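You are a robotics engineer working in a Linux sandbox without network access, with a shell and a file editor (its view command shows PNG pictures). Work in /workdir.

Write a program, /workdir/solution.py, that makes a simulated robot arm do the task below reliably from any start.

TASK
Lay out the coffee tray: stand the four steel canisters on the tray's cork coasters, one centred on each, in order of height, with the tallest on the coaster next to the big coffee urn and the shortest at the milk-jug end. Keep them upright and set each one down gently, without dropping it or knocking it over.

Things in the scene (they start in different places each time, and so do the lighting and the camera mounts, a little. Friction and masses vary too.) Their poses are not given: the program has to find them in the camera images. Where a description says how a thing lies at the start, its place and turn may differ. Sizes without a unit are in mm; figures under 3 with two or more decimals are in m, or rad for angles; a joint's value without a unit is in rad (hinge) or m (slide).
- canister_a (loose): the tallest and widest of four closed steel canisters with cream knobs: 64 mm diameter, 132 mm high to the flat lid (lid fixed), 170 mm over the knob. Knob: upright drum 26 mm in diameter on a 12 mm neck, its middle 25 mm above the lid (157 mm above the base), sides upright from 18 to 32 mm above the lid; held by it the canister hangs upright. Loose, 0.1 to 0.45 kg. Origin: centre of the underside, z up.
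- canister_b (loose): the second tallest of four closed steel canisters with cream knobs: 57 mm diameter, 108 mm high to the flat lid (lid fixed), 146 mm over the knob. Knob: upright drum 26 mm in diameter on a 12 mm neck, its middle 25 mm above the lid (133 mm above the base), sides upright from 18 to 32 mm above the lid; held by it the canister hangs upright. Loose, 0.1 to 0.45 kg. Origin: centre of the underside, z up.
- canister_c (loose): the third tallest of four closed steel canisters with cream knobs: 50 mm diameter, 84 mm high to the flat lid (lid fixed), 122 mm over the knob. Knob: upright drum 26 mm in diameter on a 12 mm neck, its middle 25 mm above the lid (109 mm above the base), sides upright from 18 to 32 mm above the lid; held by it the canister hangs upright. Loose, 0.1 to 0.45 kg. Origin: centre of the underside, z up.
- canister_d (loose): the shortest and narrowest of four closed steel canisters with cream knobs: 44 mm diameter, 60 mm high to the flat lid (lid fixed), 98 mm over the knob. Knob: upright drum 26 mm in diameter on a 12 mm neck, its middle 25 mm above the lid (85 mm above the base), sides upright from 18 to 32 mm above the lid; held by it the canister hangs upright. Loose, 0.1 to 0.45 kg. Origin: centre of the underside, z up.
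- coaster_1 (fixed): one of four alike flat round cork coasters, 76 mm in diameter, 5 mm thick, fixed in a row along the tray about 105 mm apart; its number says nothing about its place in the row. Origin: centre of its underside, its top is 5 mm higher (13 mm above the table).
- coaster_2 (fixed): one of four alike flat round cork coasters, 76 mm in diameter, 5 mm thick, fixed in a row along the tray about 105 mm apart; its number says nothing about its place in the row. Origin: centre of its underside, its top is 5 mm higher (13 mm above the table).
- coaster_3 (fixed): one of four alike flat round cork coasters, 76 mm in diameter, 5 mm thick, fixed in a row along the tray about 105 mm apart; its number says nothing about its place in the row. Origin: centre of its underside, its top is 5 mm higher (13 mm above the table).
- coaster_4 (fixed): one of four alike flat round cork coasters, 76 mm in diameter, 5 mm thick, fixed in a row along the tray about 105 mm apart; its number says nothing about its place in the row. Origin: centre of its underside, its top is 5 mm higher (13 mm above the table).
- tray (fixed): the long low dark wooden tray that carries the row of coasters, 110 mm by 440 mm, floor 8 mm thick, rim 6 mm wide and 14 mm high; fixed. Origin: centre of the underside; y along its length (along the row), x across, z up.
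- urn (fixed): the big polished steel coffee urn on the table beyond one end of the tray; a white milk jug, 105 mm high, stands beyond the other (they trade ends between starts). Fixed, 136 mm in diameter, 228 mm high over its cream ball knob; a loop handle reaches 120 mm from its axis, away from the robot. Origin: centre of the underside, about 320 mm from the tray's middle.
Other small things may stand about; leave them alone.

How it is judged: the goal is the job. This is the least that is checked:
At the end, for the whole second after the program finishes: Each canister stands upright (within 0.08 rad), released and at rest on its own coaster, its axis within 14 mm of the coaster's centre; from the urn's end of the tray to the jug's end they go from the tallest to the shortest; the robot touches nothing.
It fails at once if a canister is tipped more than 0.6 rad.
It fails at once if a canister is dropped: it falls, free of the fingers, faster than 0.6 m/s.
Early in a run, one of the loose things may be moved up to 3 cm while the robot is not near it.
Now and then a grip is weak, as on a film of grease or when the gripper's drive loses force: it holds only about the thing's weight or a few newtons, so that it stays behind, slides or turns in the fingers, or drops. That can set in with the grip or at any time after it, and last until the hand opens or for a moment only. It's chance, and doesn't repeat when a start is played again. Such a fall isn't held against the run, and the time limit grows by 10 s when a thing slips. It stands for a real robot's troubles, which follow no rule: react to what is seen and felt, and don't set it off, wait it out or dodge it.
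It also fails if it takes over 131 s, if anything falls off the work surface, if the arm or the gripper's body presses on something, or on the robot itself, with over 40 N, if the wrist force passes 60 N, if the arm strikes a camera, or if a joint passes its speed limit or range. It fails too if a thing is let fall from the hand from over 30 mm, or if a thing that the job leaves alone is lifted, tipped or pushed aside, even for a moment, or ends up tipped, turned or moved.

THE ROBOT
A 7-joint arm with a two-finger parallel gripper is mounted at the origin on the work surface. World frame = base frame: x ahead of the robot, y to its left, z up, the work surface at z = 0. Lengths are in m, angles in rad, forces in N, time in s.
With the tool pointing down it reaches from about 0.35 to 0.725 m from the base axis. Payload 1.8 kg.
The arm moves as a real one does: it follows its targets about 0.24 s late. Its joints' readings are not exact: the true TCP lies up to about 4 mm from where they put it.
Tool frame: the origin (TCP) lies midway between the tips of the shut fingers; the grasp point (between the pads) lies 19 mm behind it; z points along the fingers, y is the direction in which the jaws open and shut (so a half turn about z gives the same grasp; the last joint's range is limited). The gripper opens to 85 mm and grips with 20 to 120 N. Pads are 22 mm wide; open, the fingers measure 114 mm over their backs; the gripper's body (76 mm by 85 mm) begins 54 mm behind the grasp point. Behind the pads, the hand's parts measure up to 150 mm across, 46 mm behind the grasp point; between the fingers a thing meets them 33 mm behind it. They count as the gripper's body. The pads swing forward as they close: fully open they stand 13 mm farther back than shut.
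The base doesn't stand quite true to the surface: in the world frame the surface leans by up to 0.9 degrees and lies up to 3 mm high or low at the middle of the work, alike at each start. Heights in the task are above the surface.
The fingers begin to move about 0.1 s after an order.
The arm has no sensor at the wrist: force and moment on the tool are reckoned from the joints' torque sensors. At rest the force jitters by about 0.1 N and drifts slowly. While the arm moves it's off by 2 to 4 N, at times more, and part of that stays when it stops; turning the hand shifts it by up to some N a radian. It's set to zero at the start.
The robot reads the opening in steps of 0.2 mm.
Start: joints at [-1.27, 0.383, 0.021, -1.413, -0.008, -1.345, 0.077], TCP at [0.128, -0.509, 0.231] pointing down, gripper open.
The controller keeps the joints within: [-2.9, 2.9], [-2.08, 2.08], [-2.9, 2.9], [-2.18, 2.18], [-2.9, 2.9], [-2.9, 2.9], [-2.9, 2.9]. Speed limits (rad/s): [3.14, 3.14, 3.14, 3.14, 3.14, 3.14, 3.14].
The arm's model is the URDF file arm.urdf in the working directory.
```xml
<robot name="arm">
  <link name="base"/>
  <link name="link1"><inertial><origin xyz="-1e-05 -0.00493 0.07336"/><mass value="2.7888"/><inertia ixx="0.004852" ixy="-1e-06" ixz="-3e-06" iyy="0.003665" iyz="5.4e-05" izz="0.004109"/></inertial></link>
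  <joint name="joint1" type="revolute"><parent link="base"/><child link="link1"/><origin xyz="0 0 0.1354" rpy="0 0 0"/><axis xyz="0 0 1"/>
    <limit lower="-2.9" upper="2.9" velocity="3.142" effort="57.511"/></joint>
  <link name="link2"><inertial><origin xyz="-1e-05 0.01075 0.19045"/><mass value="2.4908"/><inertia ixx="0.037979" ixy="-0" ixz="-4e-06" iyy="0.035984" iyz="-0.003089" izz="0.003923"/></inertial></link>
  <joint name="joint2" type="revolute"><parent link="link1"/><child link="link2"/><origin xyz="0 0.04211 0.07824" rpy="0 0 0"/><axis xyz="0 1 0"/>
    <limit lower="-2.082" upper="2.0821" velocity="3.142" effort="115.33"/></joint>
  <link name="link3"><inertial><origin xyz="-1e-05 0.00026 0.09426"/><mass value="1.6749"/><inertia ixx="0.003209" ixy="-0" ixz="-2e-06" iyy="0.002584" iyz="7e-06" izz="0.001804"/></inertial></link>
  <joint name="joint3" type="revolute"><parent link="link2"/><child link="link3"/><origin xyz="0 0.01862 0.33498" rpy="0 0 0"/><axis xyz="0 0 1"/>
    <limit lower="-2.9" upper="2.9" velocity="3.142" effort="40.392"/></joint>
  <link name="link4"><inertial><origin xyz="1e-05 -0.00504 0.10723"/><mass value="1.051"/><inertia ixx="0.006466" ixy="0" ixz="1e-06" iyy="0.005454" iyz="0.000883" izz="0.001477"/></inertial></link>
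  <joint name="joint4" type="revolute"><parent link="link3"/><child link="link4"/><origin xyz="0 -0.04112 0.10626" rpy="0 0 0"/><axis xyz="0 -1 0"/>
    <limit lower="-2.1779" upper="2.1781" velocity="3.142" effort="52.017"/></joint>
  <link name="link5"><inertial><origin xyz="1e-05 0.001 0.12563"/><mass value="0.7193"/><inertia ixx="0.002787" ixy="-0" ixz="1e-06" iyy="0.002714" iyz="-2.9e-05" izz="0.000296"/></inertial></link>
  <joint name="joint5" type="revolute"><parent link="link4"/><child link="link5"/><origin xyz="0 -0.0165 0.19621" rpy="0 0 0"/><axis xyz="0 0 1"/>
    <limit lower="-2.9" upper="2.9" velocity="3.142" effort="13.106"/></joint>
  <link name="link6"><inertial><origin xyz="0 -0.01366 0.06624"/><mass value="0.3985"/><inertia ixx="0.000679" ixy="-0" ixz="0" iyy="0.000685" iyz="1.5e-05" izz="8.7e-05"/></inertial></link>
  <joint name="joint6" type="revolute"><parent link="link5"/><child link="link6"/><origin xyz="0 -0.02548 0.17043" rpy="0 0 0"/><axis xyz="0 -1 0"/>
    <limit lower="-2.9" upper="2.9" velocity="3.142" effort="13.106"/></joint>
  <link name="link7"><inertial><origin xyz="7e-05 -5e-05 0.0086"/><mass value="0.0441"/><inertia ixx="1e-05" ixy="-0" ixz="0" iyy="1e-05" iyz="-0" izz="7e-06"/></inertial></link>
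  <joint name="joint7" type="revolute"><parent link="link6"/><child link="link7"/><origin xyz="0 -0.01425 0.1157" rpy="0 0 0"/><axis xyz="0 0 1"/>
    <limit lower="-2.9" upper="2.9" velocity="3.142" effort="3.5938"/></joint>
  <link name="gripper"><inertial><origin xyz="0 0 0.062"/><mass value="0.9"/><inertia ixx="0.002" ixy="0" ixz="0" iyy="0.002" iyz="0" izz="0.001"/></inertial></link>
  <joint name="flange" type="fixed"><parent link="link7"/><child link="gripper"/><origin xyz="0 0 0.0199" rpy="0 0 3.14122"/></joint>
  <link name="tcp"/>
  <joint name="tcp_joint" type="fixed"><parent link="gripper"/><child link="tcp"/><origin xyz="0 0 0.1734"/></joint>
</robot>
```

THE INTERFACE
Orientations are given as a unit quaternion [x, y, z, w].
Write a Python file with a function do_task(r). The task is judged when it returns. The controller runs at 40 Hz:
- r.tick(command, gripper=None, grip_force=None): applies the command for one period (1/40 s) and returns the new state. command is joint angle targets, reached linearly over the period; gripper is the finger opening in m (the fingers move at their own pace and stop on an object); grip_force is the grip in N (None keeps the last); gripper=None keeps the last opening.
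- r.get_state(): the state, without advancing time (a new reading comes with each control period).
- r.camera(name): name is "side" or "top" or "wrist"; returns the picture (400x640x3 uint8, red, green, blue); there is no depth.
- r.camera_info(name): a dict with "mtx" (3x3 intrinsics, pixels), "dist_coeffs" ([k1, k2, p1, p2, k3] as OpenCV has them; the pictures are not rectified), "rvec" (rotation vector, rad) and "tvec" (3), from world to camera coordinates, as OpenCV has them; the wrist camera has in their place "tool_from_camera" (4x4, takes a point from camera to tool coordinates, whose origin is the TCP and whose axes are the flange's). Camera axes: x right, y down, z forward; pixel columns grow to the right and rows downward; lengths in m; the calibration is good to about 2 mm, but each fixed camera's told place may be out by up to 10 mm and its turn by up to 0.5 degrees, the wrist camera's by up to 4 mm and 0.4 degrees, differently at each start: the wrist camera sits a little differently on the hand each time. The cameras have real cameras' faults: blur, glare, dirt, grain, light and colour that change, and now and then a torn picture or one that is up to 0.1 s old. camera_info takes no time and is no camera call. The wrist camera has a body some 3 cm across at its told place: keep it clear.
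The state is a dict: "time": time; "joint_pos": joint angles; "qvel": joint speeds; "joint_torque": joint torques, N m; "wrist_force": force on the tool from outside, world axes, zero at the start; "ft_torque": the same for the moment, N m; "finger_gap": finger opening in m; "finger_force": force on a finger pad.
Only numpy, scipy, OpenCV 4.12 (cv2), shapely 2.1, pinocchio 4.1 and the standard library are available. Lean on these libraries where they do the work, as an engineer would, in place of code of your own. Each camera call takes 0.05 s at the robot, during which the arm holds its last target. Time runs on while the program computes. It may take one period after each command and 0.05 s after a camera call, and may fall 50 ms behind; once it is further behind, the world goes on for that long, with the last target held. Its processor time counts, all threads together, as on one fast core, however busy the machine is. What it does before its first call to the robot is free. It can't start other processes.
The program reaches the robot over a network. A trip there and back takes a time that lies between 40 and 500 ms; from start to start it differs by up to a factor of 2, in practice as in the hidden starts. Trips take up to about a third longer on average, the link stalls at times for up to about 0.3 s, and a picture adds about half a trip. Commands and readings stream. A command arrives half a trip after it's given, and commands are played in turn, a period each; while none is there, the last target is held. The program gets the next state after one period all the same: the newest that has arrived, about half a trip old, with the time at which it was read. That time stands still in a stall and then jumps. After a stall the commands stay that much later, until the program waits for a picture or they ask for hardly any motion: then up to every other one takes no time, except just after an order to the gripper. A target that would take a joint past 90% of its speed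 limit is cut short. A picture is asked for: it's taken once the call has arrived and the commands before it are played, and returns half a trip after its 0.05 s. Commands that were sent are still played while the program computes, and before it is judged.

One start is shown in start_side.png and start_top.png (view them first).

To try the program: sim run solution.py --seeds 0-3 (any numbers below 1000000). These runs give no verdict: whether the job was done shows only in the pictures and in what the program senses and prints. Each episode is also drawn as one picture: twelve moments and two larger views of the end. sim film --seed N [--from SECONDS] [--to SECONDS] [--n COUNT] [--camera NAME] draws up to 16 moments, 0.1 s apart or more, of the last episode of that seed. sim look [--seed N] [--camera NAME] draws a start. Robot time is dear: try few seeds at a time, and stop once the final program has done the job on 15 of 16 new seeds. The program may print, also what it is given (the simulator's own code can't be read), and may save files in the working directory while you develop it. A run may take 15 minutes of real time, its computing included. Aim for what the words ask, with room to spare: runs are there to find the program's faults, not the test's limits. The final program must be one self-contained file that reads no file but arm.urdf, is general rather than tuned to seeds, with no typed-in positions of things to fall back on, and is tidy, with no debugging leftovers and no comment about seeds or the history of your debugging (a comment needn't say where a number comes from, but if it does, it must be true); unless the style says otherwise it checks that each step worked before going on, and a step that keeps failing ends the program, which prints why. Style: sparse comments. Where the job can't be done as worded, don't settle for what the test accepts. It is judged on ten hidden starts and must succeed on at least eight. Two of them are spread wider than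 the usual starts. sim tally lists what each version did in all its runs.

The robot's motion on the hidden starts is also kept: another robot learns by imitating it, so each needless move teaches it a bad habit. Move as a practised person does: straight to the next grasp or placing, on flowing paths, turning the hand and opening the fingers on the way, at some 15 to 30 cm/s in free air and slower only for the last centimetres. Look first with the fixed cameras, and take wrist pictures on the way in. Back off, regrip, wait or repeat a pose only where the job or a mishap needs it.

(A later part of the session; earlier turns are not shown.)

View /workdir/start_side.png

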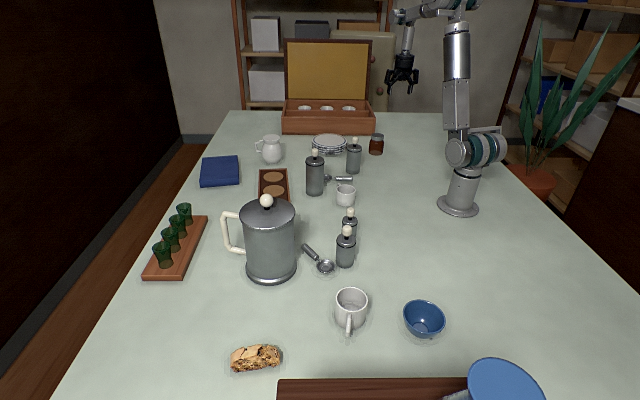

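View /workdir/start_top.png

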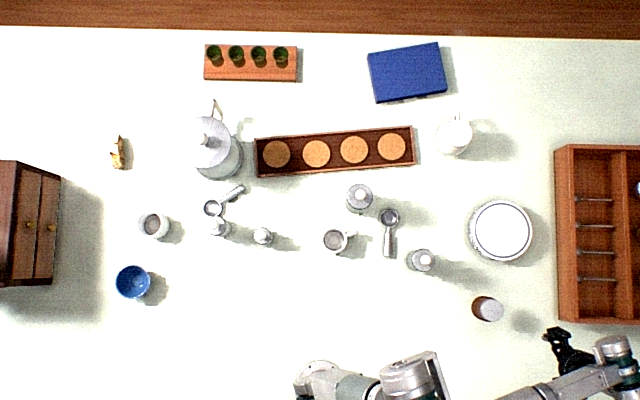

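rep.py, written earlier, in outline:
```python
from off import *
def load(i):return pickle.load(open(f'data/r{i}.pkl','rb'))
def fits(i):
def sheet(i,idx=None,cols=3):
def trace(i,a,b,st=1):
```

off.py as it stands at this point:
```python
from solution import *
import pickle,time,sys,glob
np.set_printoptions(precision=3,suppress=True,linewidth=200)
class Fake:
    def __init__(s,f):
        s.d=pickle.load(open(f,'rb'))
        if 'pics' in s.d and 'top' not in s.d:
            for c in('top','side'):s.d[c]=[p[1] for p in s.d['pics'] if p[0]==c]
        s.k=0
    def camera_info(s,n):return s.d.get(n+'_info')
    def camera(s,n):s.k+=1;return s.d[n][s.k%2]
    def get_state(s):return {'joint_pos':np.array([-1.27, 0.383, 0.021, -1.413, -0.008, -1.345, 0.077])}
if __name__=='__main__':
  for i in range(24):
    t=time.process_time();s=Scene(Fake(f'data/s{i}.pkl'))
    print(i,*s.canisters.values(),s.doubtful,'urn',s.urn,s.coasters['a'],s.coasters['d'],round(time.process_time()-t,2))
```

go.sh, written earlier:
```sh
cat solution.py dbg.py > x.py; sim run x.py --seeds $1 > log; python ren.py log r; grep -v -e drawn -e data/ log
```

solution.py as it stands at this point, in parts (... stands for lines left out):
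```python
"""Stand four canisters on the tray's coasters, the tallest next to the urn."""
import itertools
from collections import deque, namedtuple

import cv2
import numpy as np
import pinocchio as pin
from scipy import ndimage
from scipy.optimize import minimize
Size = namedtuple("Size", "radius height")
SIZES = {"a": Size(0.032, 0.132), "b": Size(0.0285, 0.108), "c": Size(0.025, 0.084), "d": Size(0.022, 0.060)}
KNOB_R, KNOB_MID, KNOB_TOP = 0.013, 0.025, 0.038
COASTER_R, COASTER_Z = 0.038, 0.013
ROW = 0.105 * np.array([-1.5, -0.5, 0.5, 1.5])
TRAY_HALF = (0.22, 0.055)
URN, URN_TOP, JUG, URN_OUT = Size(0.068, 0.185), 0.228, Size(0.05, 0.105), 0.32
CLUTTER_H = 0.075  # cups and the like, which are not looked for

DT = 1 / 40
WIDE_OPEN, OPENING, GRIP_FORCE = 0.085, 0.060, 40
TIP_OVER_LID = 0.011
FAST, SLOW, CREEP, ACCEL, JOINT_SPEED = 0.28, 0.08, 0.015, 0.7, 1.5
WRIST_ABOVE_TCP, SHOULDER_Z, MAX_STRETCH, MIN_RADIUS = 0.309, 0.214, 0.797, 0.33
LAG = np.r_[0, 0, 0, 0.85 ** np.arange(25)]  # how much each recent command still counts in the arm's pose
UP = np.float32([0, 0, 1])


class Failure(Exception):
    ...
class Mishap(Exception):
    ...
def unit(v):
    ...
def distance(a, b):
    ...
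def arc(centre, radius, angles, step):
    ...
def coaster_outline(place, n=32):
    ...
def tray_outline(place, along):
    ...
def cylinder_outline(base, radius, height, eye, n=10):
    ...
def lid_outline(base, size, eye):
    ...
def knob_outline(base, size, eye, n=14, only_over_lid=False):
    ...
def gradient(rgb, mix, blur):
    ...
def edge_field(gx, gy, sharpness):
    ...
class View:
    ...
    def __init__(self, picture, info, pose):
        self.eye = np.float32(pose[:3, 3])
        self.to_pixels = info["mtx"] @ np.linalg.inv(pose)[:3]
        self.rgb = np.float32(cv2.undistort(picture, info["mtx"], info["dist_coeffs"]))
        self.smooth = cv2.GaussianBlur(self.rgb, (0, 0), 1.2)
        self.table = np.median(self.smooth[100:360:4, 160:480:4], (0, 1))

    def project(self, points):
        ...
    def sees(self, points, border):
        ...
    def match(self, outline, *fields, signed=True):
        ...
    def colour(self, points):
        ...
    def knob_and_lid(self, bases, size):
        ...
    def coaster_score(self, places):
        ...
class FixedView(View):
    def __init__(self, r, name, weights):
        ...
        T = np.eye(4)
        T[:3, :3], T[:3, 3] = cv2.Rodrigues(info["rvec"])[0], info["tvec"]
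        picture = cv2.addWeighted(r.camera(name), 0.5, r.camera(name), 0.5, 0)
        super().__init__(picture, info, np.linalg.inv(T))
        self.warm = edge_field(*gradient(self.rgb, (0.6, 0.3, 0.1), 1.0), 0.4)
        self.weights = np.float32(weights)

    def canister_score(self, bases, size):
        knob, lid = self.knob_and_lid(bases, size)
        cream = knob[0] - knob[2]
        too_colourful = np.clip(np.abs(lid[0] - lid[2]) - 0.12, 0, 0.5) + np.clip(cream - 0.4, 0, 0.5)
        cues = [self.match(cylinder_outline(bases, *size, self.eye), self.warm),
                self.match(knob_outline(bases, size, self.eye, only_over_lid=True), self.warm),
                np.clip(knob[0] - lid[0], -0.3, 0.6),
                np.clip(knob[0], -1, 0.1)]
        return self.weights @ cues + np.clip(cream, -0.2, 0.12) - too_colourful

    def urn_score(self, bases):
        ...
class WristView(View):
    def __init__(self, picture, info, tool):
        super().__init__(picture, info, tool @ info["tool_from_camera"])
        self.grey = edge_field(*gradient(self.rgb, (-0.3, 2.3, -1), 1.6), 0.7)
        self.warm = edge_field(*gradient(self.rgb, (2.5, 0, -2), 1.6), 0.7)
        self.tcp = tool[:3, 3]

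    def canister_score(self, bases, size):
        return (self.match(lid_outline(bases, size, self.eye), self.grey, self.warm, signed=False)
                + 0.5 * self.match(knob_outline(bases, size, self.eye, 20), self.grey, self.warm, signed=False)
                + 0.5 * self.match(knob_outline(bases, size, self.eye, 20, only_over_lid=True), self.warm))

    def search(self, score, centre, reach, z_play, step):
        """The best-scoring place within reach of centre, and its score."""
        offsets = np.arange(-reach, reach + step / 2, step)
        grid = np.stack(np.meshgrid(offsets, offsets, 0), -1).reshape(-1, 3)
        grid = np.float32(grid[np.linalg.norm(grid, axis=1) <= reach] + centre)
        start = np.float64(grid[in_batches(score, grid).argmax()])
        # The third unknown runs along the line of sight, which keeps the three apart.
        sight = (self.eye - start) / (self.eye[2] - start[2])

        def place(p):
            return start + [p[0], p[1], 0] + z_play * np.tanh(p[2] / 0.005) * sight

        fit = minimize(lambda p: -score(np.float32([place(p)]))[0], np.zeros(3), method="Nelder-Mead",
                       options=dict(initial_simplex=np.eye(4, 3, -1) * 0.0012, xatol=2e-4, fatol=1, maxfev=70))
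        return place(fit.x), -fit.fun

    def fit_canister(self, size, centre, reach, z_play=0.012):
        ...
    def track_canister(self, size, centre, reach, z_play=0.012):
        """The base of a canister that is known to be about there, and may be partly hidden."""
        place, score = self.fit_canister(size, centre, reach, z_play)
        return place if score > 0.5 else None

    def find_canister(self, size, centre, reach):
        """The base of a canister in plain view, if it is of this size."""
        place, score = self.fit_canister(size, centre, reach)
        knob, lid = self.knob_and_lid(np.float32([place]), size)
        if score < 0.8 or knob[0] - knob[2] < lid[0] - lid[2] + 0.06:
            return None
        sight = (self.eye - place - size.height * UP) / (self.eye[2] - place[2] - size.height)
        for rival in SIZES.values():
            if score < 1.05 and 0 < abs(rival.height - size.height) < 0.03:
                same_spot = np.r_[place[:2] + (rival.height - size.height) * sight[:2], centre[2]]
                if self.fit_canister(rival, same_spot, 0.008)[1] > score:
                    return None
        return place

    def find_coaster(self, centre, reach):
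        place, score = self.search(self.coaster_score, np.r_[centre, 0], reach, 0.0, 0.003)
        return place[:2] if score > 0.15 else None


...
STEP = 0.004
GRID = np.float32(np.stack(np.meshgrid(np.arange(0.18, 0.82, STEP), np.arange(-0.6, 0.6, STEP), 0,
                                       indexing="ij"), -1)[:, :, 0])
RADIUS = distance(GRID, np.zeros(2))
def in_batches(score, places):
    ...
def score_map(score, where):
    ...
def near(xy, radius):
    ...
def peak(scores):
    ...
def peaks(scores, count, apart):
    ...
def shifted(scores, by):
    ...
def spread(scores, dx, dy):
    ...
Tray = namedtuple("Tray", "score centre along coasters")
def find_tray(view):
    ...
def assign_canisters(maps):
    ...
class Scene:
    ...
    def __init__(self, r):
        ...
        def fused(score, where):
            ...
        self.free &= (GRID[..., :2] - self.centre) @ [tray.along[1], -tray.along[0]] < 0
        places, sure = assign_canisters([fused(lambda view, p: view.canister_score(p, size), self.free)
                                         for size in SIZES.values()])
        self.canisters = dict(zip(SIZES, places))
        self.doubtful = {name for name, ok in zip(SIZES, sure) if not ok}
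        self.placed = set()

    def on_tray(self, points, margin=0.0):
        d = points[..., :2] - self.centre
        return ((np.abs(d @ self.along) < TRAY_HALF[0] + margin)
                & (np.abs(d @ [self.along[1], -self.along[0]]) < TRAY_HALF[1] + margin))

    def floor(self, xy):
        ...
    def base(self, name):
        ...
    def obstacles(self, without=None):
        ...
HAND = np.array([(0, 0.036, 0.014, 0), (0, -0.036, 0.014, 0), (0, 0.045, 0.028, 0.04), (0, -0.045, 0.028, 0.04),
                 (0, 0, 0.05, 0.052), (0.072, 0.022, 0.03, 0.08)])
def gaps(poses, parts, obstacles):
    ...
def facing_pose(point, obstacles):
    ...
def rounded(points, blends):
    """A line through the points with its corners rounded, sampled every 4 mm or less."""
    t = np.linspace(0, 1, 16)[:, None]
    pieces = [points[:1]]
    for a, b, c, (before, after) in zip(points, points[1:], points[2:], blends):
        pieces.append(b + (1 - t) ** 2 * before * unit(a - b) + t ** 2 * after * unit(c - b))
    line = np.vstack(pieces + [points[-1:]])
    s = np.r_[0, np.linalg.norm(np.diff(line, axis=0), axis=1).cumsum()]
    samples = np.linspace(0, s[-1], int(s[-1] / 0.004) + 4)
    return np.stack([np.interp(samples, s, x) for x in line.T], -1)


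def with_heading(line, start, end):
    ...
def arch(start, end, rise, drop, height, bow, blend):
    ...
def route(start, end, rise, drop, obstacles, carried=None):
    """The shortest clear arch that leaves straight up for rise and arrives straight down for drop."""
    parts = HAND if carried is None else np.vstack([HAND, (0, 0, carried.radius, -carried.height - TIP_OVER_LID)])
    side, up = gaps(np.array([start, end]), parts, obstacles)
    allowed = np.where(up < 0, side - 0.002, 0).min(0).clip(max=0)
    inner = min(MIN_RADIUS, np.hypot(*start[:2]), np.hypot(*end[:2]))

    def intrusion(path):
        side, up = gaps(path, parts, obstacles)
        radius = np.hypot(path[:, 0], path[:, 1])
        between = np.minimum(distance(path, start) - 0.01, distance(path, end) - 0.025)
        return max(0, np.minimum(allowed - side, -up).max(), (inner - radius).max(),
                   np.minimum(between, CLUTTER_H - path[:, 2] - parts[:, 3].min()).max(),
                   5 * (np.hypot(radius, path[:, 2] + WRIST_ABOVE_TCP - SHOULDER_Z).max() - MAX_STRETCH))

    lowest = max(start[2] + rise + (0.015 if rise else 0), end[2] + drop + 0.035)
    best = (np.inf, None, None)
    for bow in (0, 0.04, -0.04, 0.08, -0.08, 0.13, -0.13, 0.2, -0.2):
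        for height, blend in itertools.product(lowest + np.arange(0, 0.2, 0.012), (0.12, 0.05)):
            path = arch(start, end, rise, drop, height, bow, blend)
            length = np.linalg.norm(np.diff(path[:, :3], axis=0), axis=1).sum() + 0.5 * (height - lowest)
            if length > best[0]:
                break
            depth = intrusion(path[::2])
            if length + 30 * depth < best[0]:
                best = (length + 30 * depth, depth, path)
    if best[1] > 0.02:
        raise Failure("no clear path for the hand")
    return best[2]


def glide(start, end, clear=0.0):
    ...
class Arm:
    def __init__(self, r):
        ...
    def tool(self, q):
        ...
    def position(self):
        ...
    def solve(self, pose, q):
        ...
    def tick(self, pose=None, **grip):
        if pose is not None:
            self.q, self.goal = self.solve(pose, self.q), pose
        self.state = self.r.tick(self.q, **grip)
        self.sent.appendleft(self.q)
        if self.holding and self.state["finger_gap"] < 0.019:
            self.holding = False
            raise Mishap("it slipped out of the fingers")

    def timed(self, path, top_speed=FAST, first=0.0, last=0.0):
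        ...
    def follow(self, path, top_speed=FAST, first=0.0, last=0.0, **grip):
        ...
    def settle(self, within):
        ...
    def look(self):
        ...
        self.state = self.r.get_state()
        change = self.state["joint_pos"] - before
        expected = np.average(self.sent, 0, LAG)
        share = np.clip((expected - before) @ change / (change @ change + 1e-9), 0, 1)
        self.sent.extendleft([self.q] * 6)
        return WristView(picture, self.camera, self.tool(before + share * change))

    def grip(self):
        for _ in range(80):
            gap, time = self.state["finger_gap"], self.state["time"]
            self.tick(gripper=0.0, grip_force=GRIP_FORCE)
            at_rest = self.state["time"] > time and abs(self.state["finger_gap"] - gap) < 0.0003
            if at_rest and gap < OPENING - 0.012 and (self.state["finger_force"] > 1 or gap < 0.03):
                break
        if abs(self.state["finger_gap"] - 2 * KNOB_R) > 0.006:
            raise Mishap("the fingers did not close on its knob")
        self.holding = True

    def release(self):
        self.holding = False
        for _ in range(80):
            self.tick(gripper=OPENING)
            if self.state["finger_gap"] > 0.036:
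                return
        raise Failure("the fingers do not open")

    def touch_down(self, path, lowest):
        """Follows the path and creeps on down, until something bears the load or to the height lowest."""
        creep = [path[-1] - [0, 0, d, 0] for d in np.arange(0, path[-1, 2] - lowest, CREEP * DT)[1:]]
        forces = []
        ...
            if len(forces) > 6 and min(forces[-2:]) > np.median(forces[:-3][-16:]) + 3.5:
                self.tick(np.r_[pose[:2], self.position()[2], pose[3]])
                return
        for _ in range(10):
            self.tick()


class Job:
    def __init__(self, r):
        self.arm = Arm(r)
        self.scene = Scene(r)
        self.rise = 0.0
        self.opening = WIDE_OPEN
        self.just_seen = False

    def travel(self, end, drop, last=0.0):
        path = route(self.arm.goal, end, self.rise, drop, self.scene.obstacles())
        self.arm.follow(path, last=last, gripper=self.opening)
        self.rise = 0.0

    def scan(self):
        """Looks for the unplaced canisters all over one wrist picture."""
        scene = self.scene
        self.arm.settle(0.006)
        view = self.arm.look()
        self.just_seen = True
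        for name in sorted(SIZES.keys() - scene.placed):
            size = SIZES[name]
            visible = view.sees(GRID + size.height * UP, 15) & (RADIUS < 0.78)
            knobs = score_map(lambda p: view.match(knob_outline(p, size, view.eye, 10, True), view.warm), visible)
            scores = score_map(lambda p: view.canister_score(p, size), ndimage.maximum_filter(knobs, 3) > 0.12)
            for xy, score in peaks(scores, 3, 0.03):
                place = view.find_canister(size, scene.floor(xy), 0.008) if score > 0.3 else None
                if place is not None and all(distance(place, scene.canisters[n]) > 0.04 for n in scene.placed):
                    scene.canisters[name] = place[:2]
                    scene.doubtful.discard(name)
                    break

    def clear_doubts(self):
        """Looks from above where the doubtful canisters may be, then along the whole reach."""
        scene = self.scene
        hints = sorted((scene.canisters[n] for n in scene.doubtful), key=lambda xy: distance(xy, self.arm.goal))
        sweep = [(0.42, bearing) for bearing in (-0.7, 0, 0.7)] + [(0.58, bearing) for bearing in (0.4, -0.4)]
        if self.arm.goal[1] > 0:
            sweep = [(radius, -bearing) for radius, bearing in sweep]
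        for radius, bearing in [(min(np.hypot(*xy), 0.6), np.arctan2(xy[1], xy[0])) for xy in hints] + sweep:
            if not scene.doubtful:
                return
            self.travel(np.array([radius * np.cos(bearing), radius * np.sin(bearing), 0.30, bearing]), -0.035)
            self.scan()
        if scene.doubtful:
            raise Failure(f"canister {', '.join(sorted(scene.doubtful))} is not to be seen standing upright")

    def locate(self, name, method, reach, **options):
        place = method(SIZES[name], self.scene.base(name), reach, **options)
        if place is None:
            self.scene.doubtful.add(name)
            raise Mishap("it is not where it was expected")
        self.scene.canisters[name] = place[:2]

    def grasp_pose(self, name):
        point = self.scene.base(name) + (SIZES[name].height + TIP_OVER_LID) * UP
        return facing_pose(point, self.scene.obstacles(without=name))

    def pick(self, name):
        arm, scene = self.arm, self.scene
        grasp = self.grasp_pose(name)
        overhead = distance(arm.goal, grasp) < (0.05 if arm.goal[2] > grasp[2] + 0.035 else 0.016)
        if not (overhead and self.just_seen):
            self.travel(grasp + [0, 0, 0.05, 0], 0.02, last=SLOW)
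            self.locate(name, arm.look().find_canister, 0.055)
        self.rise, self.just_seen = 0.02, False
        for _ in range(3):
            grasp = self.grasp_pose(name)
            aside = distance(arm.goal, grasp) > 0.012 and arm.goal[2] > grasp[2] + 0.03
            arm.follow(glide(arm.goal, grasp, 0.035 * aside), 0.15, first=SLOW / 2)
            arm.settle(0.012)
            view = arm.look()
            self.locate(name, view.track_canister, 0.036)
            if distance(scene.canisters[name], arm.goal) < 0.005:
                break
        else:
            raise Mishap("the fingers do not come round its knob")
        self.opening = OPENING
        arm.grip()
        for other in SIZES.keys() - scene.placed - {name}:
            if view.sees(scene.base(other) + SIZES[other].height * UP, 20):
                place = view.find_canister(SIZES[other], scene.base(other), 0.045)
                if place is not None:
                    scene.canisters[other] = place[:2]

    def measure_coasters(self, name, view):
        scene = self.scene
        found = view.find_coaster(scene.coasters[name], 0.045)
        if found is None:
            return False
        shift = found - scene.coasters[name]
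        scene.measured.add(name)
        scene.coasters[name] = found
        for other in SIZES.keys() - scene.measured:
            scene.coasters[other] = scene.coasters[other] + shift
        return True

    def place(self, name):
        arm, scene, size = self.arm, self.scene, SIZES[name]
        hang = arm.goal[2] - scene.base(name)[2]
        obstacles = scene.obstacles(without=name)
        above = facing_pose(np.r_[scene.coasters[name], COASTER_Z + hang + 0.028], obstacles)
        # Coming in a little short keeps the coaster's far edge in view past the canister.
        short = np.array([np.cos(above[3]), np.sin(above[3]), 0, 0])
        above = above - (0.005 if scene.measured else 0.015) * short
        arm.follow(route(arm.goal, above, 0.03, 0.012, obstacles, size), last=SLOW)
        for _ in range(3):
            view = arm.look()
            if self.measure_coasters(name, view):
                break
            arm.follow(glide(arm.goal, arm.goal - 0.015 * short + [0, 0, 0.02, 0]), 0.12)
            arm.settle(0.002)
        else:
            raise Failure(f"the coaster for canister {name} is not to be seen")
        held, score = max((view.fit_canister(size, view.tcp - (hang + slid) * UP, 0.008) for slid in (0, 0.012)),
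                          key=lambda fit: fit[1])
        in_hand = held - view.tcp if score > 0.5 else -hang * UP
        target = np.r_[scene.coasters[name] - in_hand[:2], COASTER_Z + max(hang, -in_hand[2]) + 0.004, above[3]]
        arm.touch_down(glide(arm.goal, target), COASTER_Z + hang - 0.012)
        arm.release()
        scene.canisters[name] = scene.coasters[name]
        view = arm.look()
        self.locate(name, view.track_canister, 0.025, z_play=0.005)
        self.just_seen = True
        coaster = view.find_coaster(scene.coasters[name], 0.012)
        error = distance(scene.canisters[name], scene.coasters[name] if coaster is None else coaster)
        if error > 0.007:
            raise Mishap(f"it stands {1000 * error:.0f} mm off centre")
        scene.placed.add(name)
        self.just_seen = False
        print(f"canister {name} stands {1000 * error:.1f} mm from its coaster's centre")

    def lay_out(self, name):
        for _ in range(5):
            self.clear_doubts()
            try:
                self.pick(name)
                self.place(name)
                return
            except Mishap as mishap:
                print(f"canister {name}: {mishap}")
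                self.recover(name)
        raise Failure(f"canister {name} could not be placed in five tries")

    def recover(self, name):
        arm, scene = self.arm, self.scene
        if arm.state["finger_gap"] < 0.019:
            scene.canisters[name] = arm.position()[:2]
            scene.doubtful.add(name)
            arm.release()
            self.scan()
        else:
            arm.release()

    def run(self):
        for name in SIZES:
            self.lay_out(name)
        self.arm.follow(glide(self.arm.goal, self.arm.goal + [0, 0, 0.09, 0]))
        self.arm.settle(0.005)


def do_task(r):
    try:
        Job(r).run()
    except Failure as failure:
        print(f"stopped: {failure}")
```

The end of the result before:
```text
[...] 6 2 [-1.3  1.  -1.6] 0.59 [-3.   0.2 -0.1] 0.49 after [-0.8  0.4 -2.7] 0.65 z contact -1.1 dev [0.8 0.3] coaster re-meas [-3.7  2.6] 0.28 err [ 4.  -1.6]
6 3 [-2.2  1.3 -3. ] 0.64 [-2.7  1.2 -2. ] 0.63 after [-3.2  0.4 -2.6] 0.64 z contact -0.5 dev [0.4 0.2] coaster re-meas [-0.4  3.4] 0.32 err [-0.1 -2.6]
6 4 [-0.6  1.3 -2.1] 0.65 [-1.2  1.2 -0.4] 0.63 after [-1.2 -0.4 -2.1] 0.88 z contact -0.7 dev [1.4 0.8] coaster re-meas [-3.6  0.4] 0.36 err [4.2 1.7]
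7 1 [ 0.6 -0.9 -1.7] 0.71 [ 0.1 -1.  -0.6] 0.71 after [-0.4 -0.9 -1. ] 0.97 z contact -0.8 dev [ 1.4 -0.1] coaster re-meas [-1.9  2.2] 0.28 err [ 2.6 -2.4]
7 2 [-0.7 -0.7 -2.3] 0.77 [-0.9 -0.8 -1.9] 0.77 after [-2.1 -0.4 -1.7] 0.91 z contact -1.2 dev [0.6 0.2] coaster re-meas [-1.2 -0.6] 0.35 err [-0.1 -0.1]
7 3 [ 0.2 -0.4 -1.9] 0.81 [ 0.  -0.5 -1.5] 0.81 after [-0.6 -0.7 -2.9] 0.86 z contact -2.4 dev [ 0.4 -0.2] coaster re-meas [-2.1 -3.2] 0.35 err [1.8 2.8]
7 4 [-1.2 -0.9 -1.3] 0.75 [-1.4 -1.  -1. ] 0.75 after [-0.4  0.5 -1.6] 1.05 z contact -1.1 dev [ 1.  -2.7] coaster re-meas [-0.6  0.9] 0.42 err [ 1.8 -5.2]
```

```bash
cd /workdir; cat > t12.py <<'E'
from rep import *
rng=np.random.default_rng(0)
TR={8:dict(a=(522,55),b=(344,-294),c=(444,-19),d=(373,364)),9:dict(a=(532,-23),b=(444,-212),c=(480,125),d=(359,281)),10:dict(a=(470,-103),b=(399,206),c=(491,179),d=(355,-214)),11:dict(a=(387,253),b=(429,-195),c=(500,330),d=(428,-55))}
rows=[]
for noise in(0,7):
 for i in range(8,12):
  d=pickle.load(open(f'data/e{i}.pkl','rb'));o=[]
  for (t,k),im,s0,s1,g in d['pics']:
    if t not in('high','tray','low'):continue
    im=np.uint8(np.clip(im+rng.normal(0,noise+1e-9,im.shape),0,255))
    v=view=WristView(im,d['wrist_info'],arm.tool(s1['joint_pos']))
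    for name,size in SIZES.items():
        visible = view.sees(GRID + size.height * UP, 15) & (RADIUS < 0.78)
        knobs = score_map(lambda p: view.match(knob_outline(p, size, view.eye, 10, True), view.warm), visible)
        scores = score_map(lambda p: view.canister_score(p, size), ndimage.maximum_filter(knobs, 3) > 0.12)
        for xy,sc in peaks(scores,3,.03):
            if sc<.3:continue
            p,s=view.fit_canister(size,np.r_[xy,0],.008)
            if s<.5:continue
            sight = (view.eye - p - size.height * UP) / (view.eye[2] - p[2] - size.height)
            rv=max(view.fit_canister(r,np.r_[p[:2]+(r.height-size.height)*sight[:2],0],.008)[1] for r in SIZES.values() if 0<abs(r.height-size.height)<.03)
            if rv>s:continue
            P=np.float32([p]);ring=arc(P+(size.height+.03)*UP,.006,np.float32([np.arange(8)*np.pi/4]),0)[0]
            kn=v.colour(ring);_,li=v.knob_and_lid(P,size);ks=v.colour(ring.reshape(8,1,3))
            rows.append((np.linalg.norm(p[:2]*1000-TR[i][name])<14,noise,i,name,s,v.match(lid_outline(P,size,v.eye),v.grey,v.warm,signed=False)[0],v.match(knob_outline(P,size,v.eye,20,True),v.warm)[0],(kn[0]-kn[2]-li[0]+li[2])[0],(kn[0]-kn[2])[0],(li[0]-li[2])[0],(kn[1]-li[1])[0],ks[1].std(),v.match(cylinder_outline(P,*size,v.eye),v.grey,v.warm,signed=False)[0]))
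print('score lid knob cream knobRB lidRB bright std body')
for nz in(0,7):
  A=np.array([r[4:] for r in rows if r[0] and r[1]==nz]);print(nz,len(A));print(np.percentile(A,[0,5,25,50,95,100],axis=0).round(2))
for r in rows:
    if not r[0] and r[7]>.045:print(r[1:4],np.array(r[4:]).round(2))
E
OMP_NUM_THREADS=1 python t12.py
```

```text
score lid knob cream knobRB lidRB bright std body
0 75
[[ 0.59  0.31 -0.11  0.   -0.04 -0.09 -2.86  0.    0.19]
 [ 0.74  0.39  0.32  0.09  0.04 -0.09 -0.05  0.05  0.3 ]
 [ 0.99  0.45  0.53  0.12  0.07 -0.09  0.3   0.08  0.37]
 [ 1.07  0.51  0.57  0.14  0.08 -0.06  0.43  0.1   0.44]
 [ 1.27  0.65  0.64  0.17  0.09 -0.04  0.65  0.56  0.57]
 [ 1.35  0.69  0.65  0.17  0.1  -0.02  0.95  1.15  0.69]]
7 68
[[ 0.54  0.22  0.17 -0.   -0.04 -0.1  -2.81  0.    0.13]
 [ 0.57  0.25  0.27  0.09  0.05 -0.1  -0.09  0.05  0.19]
 [ 0.64  0.31  0.31  0.12  0.07 -0.08  0.33  0.08  0.25]
 [ 0.7   0.36  0.34  0.14  0.08 -0.06  0.44  0.09  0.28]
 [ 0.89  0.47  0.43  0.17  0.09 -0.03  0.67  0.42  0.41]
 [ 1.    0.51  0.45  0.18  0.1  -0.    0.97  1.15  0.5 ]]
(0, 8, 'd') [0.77 0.24 0.52 0.06 0.07 0.01 0.59 0.08 0.22]
(0, 8, 'd') [ 0.66  0.55  0.03  0.07 -0.05 -0.12  0.28  0.19  0.37]
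(0, 8, 'd') [ 0.72  0.56  0.18  0.08 -0.03 -0.11  0.44  0.29  0.35]
(0, 9, 'd') [ 0.59  0.3   0.26  0.05 -0.03 -0.08  0.26  0.16  0.27]
(0, 10, 'b') [0.59 0.46 0.12 0.08 0.47 0.39 0.65 0.02 0.21]
(0, 10, 'd') [0.76 0.25 0.5  0.07 0.07 0.   0.6  0.07 0.22]
(0, 10, 'c') [ 0.62  0.33  0.33  0.1   0.04 -0.06  0.57  0.05  0.3 ]
(0, 10, 'd') [ 0.53  0.11  0.37  0.11  0.07 -0.04  0.56  0.05  0.11]
(0, 10, 'd') [ 0.62  0.42  0.13  0.11 -0.01 -0.12  0.68  0.02  0.2 ]
(0, 10, 'c') [ 0.73  0.62  0.1   0.05  0.01 -0.04  0.43  0.18  0.37]
(0, 10, 'd') [ 0.57  0.42  0.18  0.13  0.01 -0.12  0.61  0.07  0.21]
(0, 11, 'b') [0.58 0.46 0.11 0.09 0.46 0.37 0.6  0.02 0.27]
(0, 11, 'd') [0.76 0.24 0.51 0.05 0.07 0.02 0.55 0.08 0.22]
(0, 11, 'd') [ 0.67  0.45  0.3   0.07  0.   -0.07  0.59  0.01  0.26]
(0, 11, 'd') [ 0.72  0.18  0.52  0.11  0.07 -0.04  0.56  0.08  0.17]
(0, 11, 'd') [ 0.73  0.48  0.37  0.05 -0.01 -0.06 -0.69  1.57  0.21]
(7, 8, 'd') [0.53 0.14 0.35 0.08 0.08 0.01 0.58 0.07 0.13]
(7, 10, 'd') [ 0.53  0.15  0.34  0.09  0.07 -0.02  0.61  0.06  0.15]
(7, 10, 'd') [ 0.57  0.13  0.4   0.12  0.07 -0.05  0.68  0.06  0.13]
```

```bash
cd /workdir; cat > ed.py <<'E'
s=open('solution.py').read()
def rep(a,b):
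    global s
    assert s.count(a)>=1,a
    s=s.replace(a,b)
def between(a,b,new):
    global s
    i=s.index(a);j=s.index(b,i);s=s[:i]+new+s[j:]
def save():open('solution.py','w').write(s)
E
python - <<'E'
exec(open('ed.py').read())
rep("np.median(self.smooth[100:360:4, 160:480:4], (0, 1))","np.percentile(self.smooth[100:360:4, 160:480:4], 65, (0, 1)).astype(np.float32)")
between('''    def canister_score(self, bases, size):
        return (self.match(lid''',"    def search",'''    def lid_and_knob_edges(self, bases, size):
        return (self.match(lid_outline(bases, size, self.eye), self.grey, self.warm, signed=False),
                self.match(knob_outline(bases, size, self.eye, 20, only_over_lid=True), self.warm))

    def canister_score(self, bases, size):
        lid, knob_on_lid = self.lid_and_knob_edges(bases, size)
        knob = self.match(knob_outline(bases, size, self.eye, 20), self.grey, self.warm, signed=False)
        return lid + (knob + knob_on_lid) / 2

''')
rep("return place if score > 0.5 else None","return place if score > 0.4 else None")
between("        knob, lid = self.knob_and_lid(np.float32([place])","        sight = (self.eye - place",'''        lid_edge, knob_edge = self.lid_and_knob_edges(np.float32([place]), size)
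        knob, lid = (colour[0] - colour[2] for colour in self.knob_and_lid(np.float32([place]), size))
        cream_on_steel = max(0.015, lid + 0.06) < knob < 0.3
        if not (cream_on_steel and score > 0.5 and knob_edge > 0.15 and lid_edge > max(0.2, 0.55 * knob_edge)):
            return None
''')
rep("return place[:2] if score > 0.15 else None","return place[:2] if score > 0.12 else None")
rep("t = np.linspace(0, 1, 16)[:, None]","t = np.linspace(0, 1, 80)[:, None]")
rep("end[2] + drop + 0.035)","end[2] + drop + (0.035 if drop else 0))")
rep("0.30, bearing]), -0.035)","0.30, bearing]), 0)")
between("    def grip(self","    def release",'''    def grip(self):
        """Closes on a knob, and returns a picture taken as the pads arrive."""
        for _ in range(60):
            self.tick(gripper=0.0, grip_force=GRIP_FORCE)
            if self.state["finger_gap"] < 0.042:
                break
        view = self.look()
        for _ in range(40):
            before = self.state
            self.tick()
            if self.state["time"] > before["time"] and abs(self.state["finger_gap"] - before["finger_gap"]) < 0.0003:
                break
        if abs(self.state["finger_gap"] - 2 * KNOB_R) > 0.006:
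            raise Mishap("the fingers did not close on its knob")
        self.holding = True
        return view

''')
between("class Job:","def do_task",'''class Job:
    def __init__(self, r):
        self.arm = Arm(r)
        self.scene = Scene(r)
        self.rise = 0.0
        self.opening = WIDE_OPEN

    def travel(self, end, drop, last=0.0):
        path = route(self.arm.goal, end, self.rise, drop, self.scene.obstacles())
        self.arm.follow(path, last=last, gripper=self.opening)
        self.rise = 0.0

    def scan(self):
        """Looks for every canister all over one wrist picture."""
        scene = self.scene
        self.arm.settle(0.006)
        view = self.arm.look()
        found = {}
        for name, size in SIZES.items():
            visible = view.sees(GRID + size.height * UP, 25) & (RADIUS < 0.78)
            knobs = score_map(lambda p: view.match(knob_outline(p, size, view.eye, 10, True), view.warm), visible)
            scores = score_map(lambda p: view.canister_score(p, size), ndimage.maximum_filter(knobs, 3) > 0.1)
            for xy, score in peaks(scores, 3, 0.03):
                place = view.find_canister(size, scene.floor(xy), 0.008) if score > 0.25 else None
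                if place is not None and all(distance(place, other) > 0.04 for other in found.values()):
                    found[name] = place[:2]
                    break
        scene.update(found)

    def clear_doubts(self):
        """Looks from above where the doubtful canisters may be, then over the whole reach."""
        scene = self.scene
        hints = sorted(scene.doubtful, key=lambda name: distance(scene.canisters[name], self.arm.goal))
        side = 1 if self.arm.goal[1] > 0 else -1
        spots = [(min(np.hypot(*scene.canisters[n]), 0.6), np.arctan2(*scene.canisters[n][::-1]), {n}) for n in hints]
        spots += [(radius, side * bearing, set(SIZES))
                  for radius, bearing in ((0.45, 0.65), (0.42, 0), (0.45, -0.65), (0.6, -0.3), (0.6, 0.3))]
        for radius, bearing, sought in spots:
            if sought & scene.doubtful:
                self.travel(np.array([radius * np.cos(bearing), radius * np.sin(bearing), 0.30, bearing]), 0)
                self.scan()
        if scene.doubtful:
            raise Failure(f"canister {', '.join(sorted(scene.doubtful))} is not to be seen standing upright")

    def locate(self, name, method, reach, **options):
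        place = method(SIZES[name], self.scene.base(name), reach, **options)
        if place is None:
            self.scene.doubtful.add(name)
            raise Mishap("it is not where it was expected")
        self.scene.canisters[name] = place[:2]

    def grasp_pose(self, name):
        point = self.scene.base(name) + (SIZES[name].height + TIP_OVER_LID) * UP
        return facing_pose(point, self.scene.obstacles(without=name))

    def reach_for(self, name):
        """Brings the open fingers round the knob."""
        arm, scene = self.arm, self.scene
        grasp = self.grasp_pose(name)
        if distance(arm.goal, grasp) > (0.05 if arm.goal[2] > grasp[2] + 0.035 else 0.016):
            self.travel(grasp + [0, 0, 0.05, 0], 0.02, last=SLOW)
            self.locate(name, arm.look().find_canister, 0.055)
            grasp = self.grasp_pose(name)
        self.rise = 0.02
        aside = distance(arm.goal, grasp) > 0.012 and arm.goal[2] > grasp[2] + 0.035
        arm.follow(glide(arm.goal, grasp, 0.035 * aside), 0.15, first=SLOW / 2)
        arm.settle(0.012)
        self.locate(name, arm.look().track_canister, 0.036)
        if distance(scene.canisters[name], grasp) > 0.004:
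            arm.follow(glide(grasp, np.r_[scene.canisters[name], grasp[2:]]), 0.12)
            arm.settle(0.008)

    def pick(self, name):
        arm, scene = self.arm, self.scene
        self.reach_for(name)
        self.opening = OPENING
        view = arm.grip()
        place = view.track_canister(SIZES[name], scene.base(name), 0.016)
        if place is not None:
            scene.canisters[name] = place[:2]
            if abs((place - view.tcp)[:2] @ outward(arm.goal)[:2]) > 0.007:
                raise Mishap("its knob is at the edge of the pads")
        for other in SIZES.keys() - scene.placed - {name}:
            if view.sees(scene.base(other) + SIZES[other].height * UP, 25):
                place = view.find_canister(SIZES[other], scene.base(other), 0.045)
                if place is not None:
                    scene.canisters[other] = place[:2]

    def sight_coaster(self, name):
        arm, scene = self.arm, self.scene
        for _ in range(3):
            view = arm.look()
            found = view.find_coaster(scene.coasters[name], 0.045)
            if found is not None:
                scene.correct_coaster(name, found)
                return view
            arm.follow(glide(arm.goal, arm.goal - 0.015 * outward(arm.goal) + [0, 0, 0.02, 0]), 0.12)
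            arm.settle(0.002)
        raise Failure(f"the coaster for canister {name} is not to be seen")

    def place(self, name):
        arm, scene, size = self.arm, self.scene, SIZES[name]
        hang = size.height + TIP_OVER_LID
        obstacles = scene.obstacles(without=name)
        above = facing_pose(np.r_[scene.coasters[name], COASTER_Z + hang + 0.028], obstacles)
        # Coming in a little short keeps the coaster's far edge in view past the canister.
        above = above - (0.004 if scene.measured else 0.012) * outward(above)
        arm.follow(route(arm.goal, above, 0.03, 0.012, obstacles, size), last=SLOW)
        view = self.sight_coaster(name)
        held, score = max((view.fit_canister(size, view.tcp - (hang + slid) * UP, 0.012) for slid in (0, 0.012)),
                          key=lambda fit: fit[1])
        in_hand = held - view.tcp if score > 0.4 else -hang * UP
        target = np.r_[scene.coasters[name] - in_hand[:2], COASTER_Z + max(hang, -in_hand[2]) + 0.002, above[3]]
        arm.touch_down(glide(arm.goal, target), COASTER_Z + hang - 0.014)
        arm.release()
        scene.canisters[name] = scene.coasters[name]

    def check(self, name):
        scene = self.scene
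        view = self.arm.look()
        self.locate(name, view.track_canister, 0.025, z_play=0.005)
        coaster = view.find_coaster(scene.coasters[name], 0.01)
        error = distance(scene.canisters[name], scene.coasters[name] if coaster is None else coaster)
        if error > 0.008:
            raise Mishap(f"it stands {1000 * error:.0f} mm off centre")
        scene.placed.add(name)
        print(f"canister {name} stands {1000 * error:.1f} mm from its coaster's centre")

    def recover(self, name):
        arm, scene = self.arm, self.scene
        lost = arm.state["finger_gap"] < EMPTY_GAP
        if lost:
            scene.canisters[name] = arm.position()[:2]
            scene.doubtful.add(name)
        arm.release()
        if lost:
            self.scan()

    def run(self):
        mishaps = Counter()
        # Tallest first, so that whatever still stands about is lower than the hand.
        while name := next((n for n in SIZES if n not in self.scene.placed), None):
            self.clear_doubts()
            try:
                self.pick(name)
                self.place(name)
                self.check(name)
            except Mishap as mishap:
                print(f"canister {name}: {mishap}")
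                mishaps[name] += 1
                self.recover(name)
                if mishaps[name] == MAX_TRIES:
                    raise Failure(f"canister {name} could not be placed in {MAX_TRIES} tries") from mishap
        self.arm.follow(glide(self.arm.goal, self.arm.goal + [0, 0, 0.09, 0]))
        self.arm.settle(0.005)


''')
rep("import deque,","import Counter, deque,")
rep('self.state["finger_gap"] < 0.019','self.state["finger_gap"] < EMPTY_GAP')
rep("TIP_OVER_LID = 0.011","TIP_OVER_LID, EMPTY_GAP, MAX_TRIES = 0.011, 0.019, 7")
rep('''    def on_tray(''','''    def update(self, found):
        for name, xy in self.canisters.items():
            if name not in found and any(distance(xy, other) < 0.04 for other in found.values()):
                self.doubtful.add(name)
        for name, xy in found.items():
            self.canisters[name] = xy
            self.doubtful.discard(name)
            if distance(xy, self.coasters[name]) > 0.012:
                self.placed.discard(name)

    def correct_coaster(self, name, xy):
        """The coasters not yet seen from close by share this one's error."""
        shift = xy - self.coasters[name]
        for other in (SIZES.keys() - self.measured) | {name}:
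            self.coasters[other] = self.coasters[other] + shift
        self.measured.add(name)

    def on_tray(''')
rep('''def gaps(''','''def outward(pose):
    return np.array([np.cos(pose[3]), np.sin(pose[3]), 0, 0])


def gaps(''')
save()
E
OMP_NUM_THREADS=1 python off.py | cut -c1-110; sh go.sh 8-11
```

```text
0 [0.464 0.376] [0.492 0.196] [ 0.456 -0.04 ] [ 0.456 -0.172] {'a', 'd'} urn [0.672 0.232] [0.652 0.076] [ 0.6
1 [0.472 0.048] [ 0.36  -0.376] [ 0.52  -0.036] [0.46  0.336] set() urn [0.592 0.388] [0.632 0.232] [ 0.668 -0
2 [0.372 0.268] [0.548 0.024] [ 0.44  -0.328] [0.424 0.2  ] set() urn [0.648 0.312] [0.671 0.157] [ 0.7  -0.16
3 [0.396 0.156] [ 0.344 -0.256] [ 0.5   -0.124] [0.544 0.296] set() urn [0.628 0.192] [0.628 0.036] [ 0.628 -0
4 [ 0.436 -0.136] [0.448 0.088] [ 0.368 -0.232] [0.396 0.332] set() urn [ 0.636 -0.348] [ 0.64  -0.188] [0.612
5 [ 0.436 -0.224] [0.412 0.132] [ 0.428 -0.08 ] [0.384 0.296] set() urn [0.576 0.384] [0.568 0.236] [ 0.536 -0
6 [0.428 0.224] [ 0.548 -0.036] [ 0.536 -0.16 ] [0.516 0.112] set() urn [ 0.644 -0.268] [ 0.664 -0.108] [0.672
7 [ 0.444 -0.232] [0.504 0.308] [0.456 0.196] [ 0.376 -0.348] set() urn [0.62  0.248] [0.604 0.088] [ 0.576 -0
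8 [0.5   0.036] [ 0.332 -0.316] [ 0.432 -0.036] [0.368 0.348] {'a', 'c', 'd', 'b'} urn [0.624 0.34 ] [0.625 0.
9 [ 0.54  -0.016] [ 0.464 -0.224] [0.488 0.132] [0.368 0.276] set() urn [0.644 0.304] [0.672 0.152] [ 0.696 -0
10 [ 0.468 -0.104] [0.4   0.204] [0.492 0.176] [ 0.36 -0.22] set() urn [ 0.576 -0.36 ] [ 0.6   -0.212] [0.636 
11 [0.348 0.26 ] [ 0.416 -0.192] [0.34  0.196] [ 0.416 -0.052] {'a', 'c', 'b'} urn [0.636 0.22 ] [0.604 0.06 ]
12 [ 0.28 -0.32] [0.432 0.268] [0.508 0.024] [ 0.412 -0.1  ] set() urn [ 0.604 -0.208] [ 0.608 -0.052] [0.64  
13 [0.364 0.416] [ 0.52  -0.092] [0.404 0.204] [ 0.448 -0.184] set() urn [ 0.636 -0.276] [ 0.632 -0.108] [0.65
14 [0.448 0.284] [ 0.5   -0.048] [0.384 0.196] [ 0.524 -0.18 ] set() urn [ 0.652 -0.304] [ 0.636 -0.14 ] [0.6 
15 [ 0.372 -0.24 ] [0.384 0.2  ] [0.476 0.144] [ 0.484 -0.244] set() urn [ 0.576 -0.332] [ 0.6  -0.18] [0.644 
16 [0.464 0.004] [0.36 0.36] [ 0.436 -0.2  ] [ 0.508 -0.068] set() urn [0.616 0.18 ] [0.62  0.028] [ 0.604 -0.
17 [0.464 0.032] [ 0.436 -0.184] [0.412 0.232] [ 0.32  -0.252] set() urn [ 0.596 -0.292] [ 0.596 -0.132] [0.61
18 [0.472 0.08 ] [ 0.48  -0.052] [ 0.528 -0.384] [0.376 0.204] set() urn [0.692 0.24 ] [0.68  0.088] [ 0.652 -
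19 [0.52 0.22] [0.436 0.328] [ 0.52  -0.064] [ 0.472 -0.34 ] set() urn [0.692 0.312] [0.67  0.156] [ 0.628 -0.
20 [ 0.416 -0.284] [0.512 0.052] [ 0.476 -0.088] [0.428 0.352] set() urn [ 0.628 -0.256] [ 0.624 -0.096] [0.62
21 [ 0.424 -0.22 ] [ 0.468 -0.3  ] [0.536 0.016] [0.492 0.236] set() urn [0.696 0.228] [0.66  0.076] [ 0.624 -
22 [ 0.496 -0.012] [ 0.464 -0.28 ] [ 0.384 -0.224] [0.416 0.228] set() urn [ 0.612 -0.26 ] [ 0.62  -0.092] [0.
23 [0.488 0.164] [0.4   0.192] [ 0.436 -0.048] [ 0.36  -0.248] set() urn [ 0.636 -0.308] [ 0.636 -0.14 ] [0.61
seed 8: ran (47.04 s, 1.9 s of it while the program computed)
  peaks (forces smoothed over 0.04 s; joint_speed as a share of its limit): {'wrist_N': 16.18, 'joint_speed': 0.29}
  printed:
    canister a stands 5.9 mm from its coaster's centre
    canister b stands 3.2 mm from its coaster's centre
    canister c stands 4.3 mm from its coaster's centre
    canister d: it is not where it was expected
    canister d: it slipped out of the fingers
    canister d stands 5.1 mm from its coaster's centre
seed 9: ran (43.65 s, 1.84 s of it while the program computed)
  peaks (forces smoothed over 0.04 s; joint_speed as a share of its limit): {'wrist_N': 14.33, 'joint_speed': 0.29}
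  printed:
    canister a: it slipped out of the fingers
    canister a stands 1.8 mm from its coaster's centre
    canister b stands 2.4 mm from its coaster's centre
    canister c stands 3.8 mm from its coaster's centre
    canister d: it slipped out of the fingers
    canister d stands 4.8 mm from its coaster's centre
seed 10: ran (36.96 s, 1.65 s of it while the program computed)
  peaks (forces smoothed over 0.04 s; joint_speed as a share of its limit): {'wrist_N': 9.67, 'joint_speed': 0.27}
  printed:
    canister a stands 4.7 mm from its coaster's centre
    canister b stands 2.4 mm from its coaster's centre
    canister c stands 2.1 mm from its coaster's centre
    canister d stands 2.8 mm from its coaster's centre
seed 11: ran (51.73 s, 3.47 s of it while the program computed)
  peaks (forces smoothed over 0.04 s; joint_speed as a share of its limit): {'wrist_N': 12.02, 'joint_speed': 0.25}
  printed:
    canister a stands 5.5 mm from its coaster's centre
    canister b stands 1.9 mm from its coaster's centre
    canister c stands 5.1 mm from its coaster's centre
    canister d stands 2.6 mm from its coaster's centre
4 run
```

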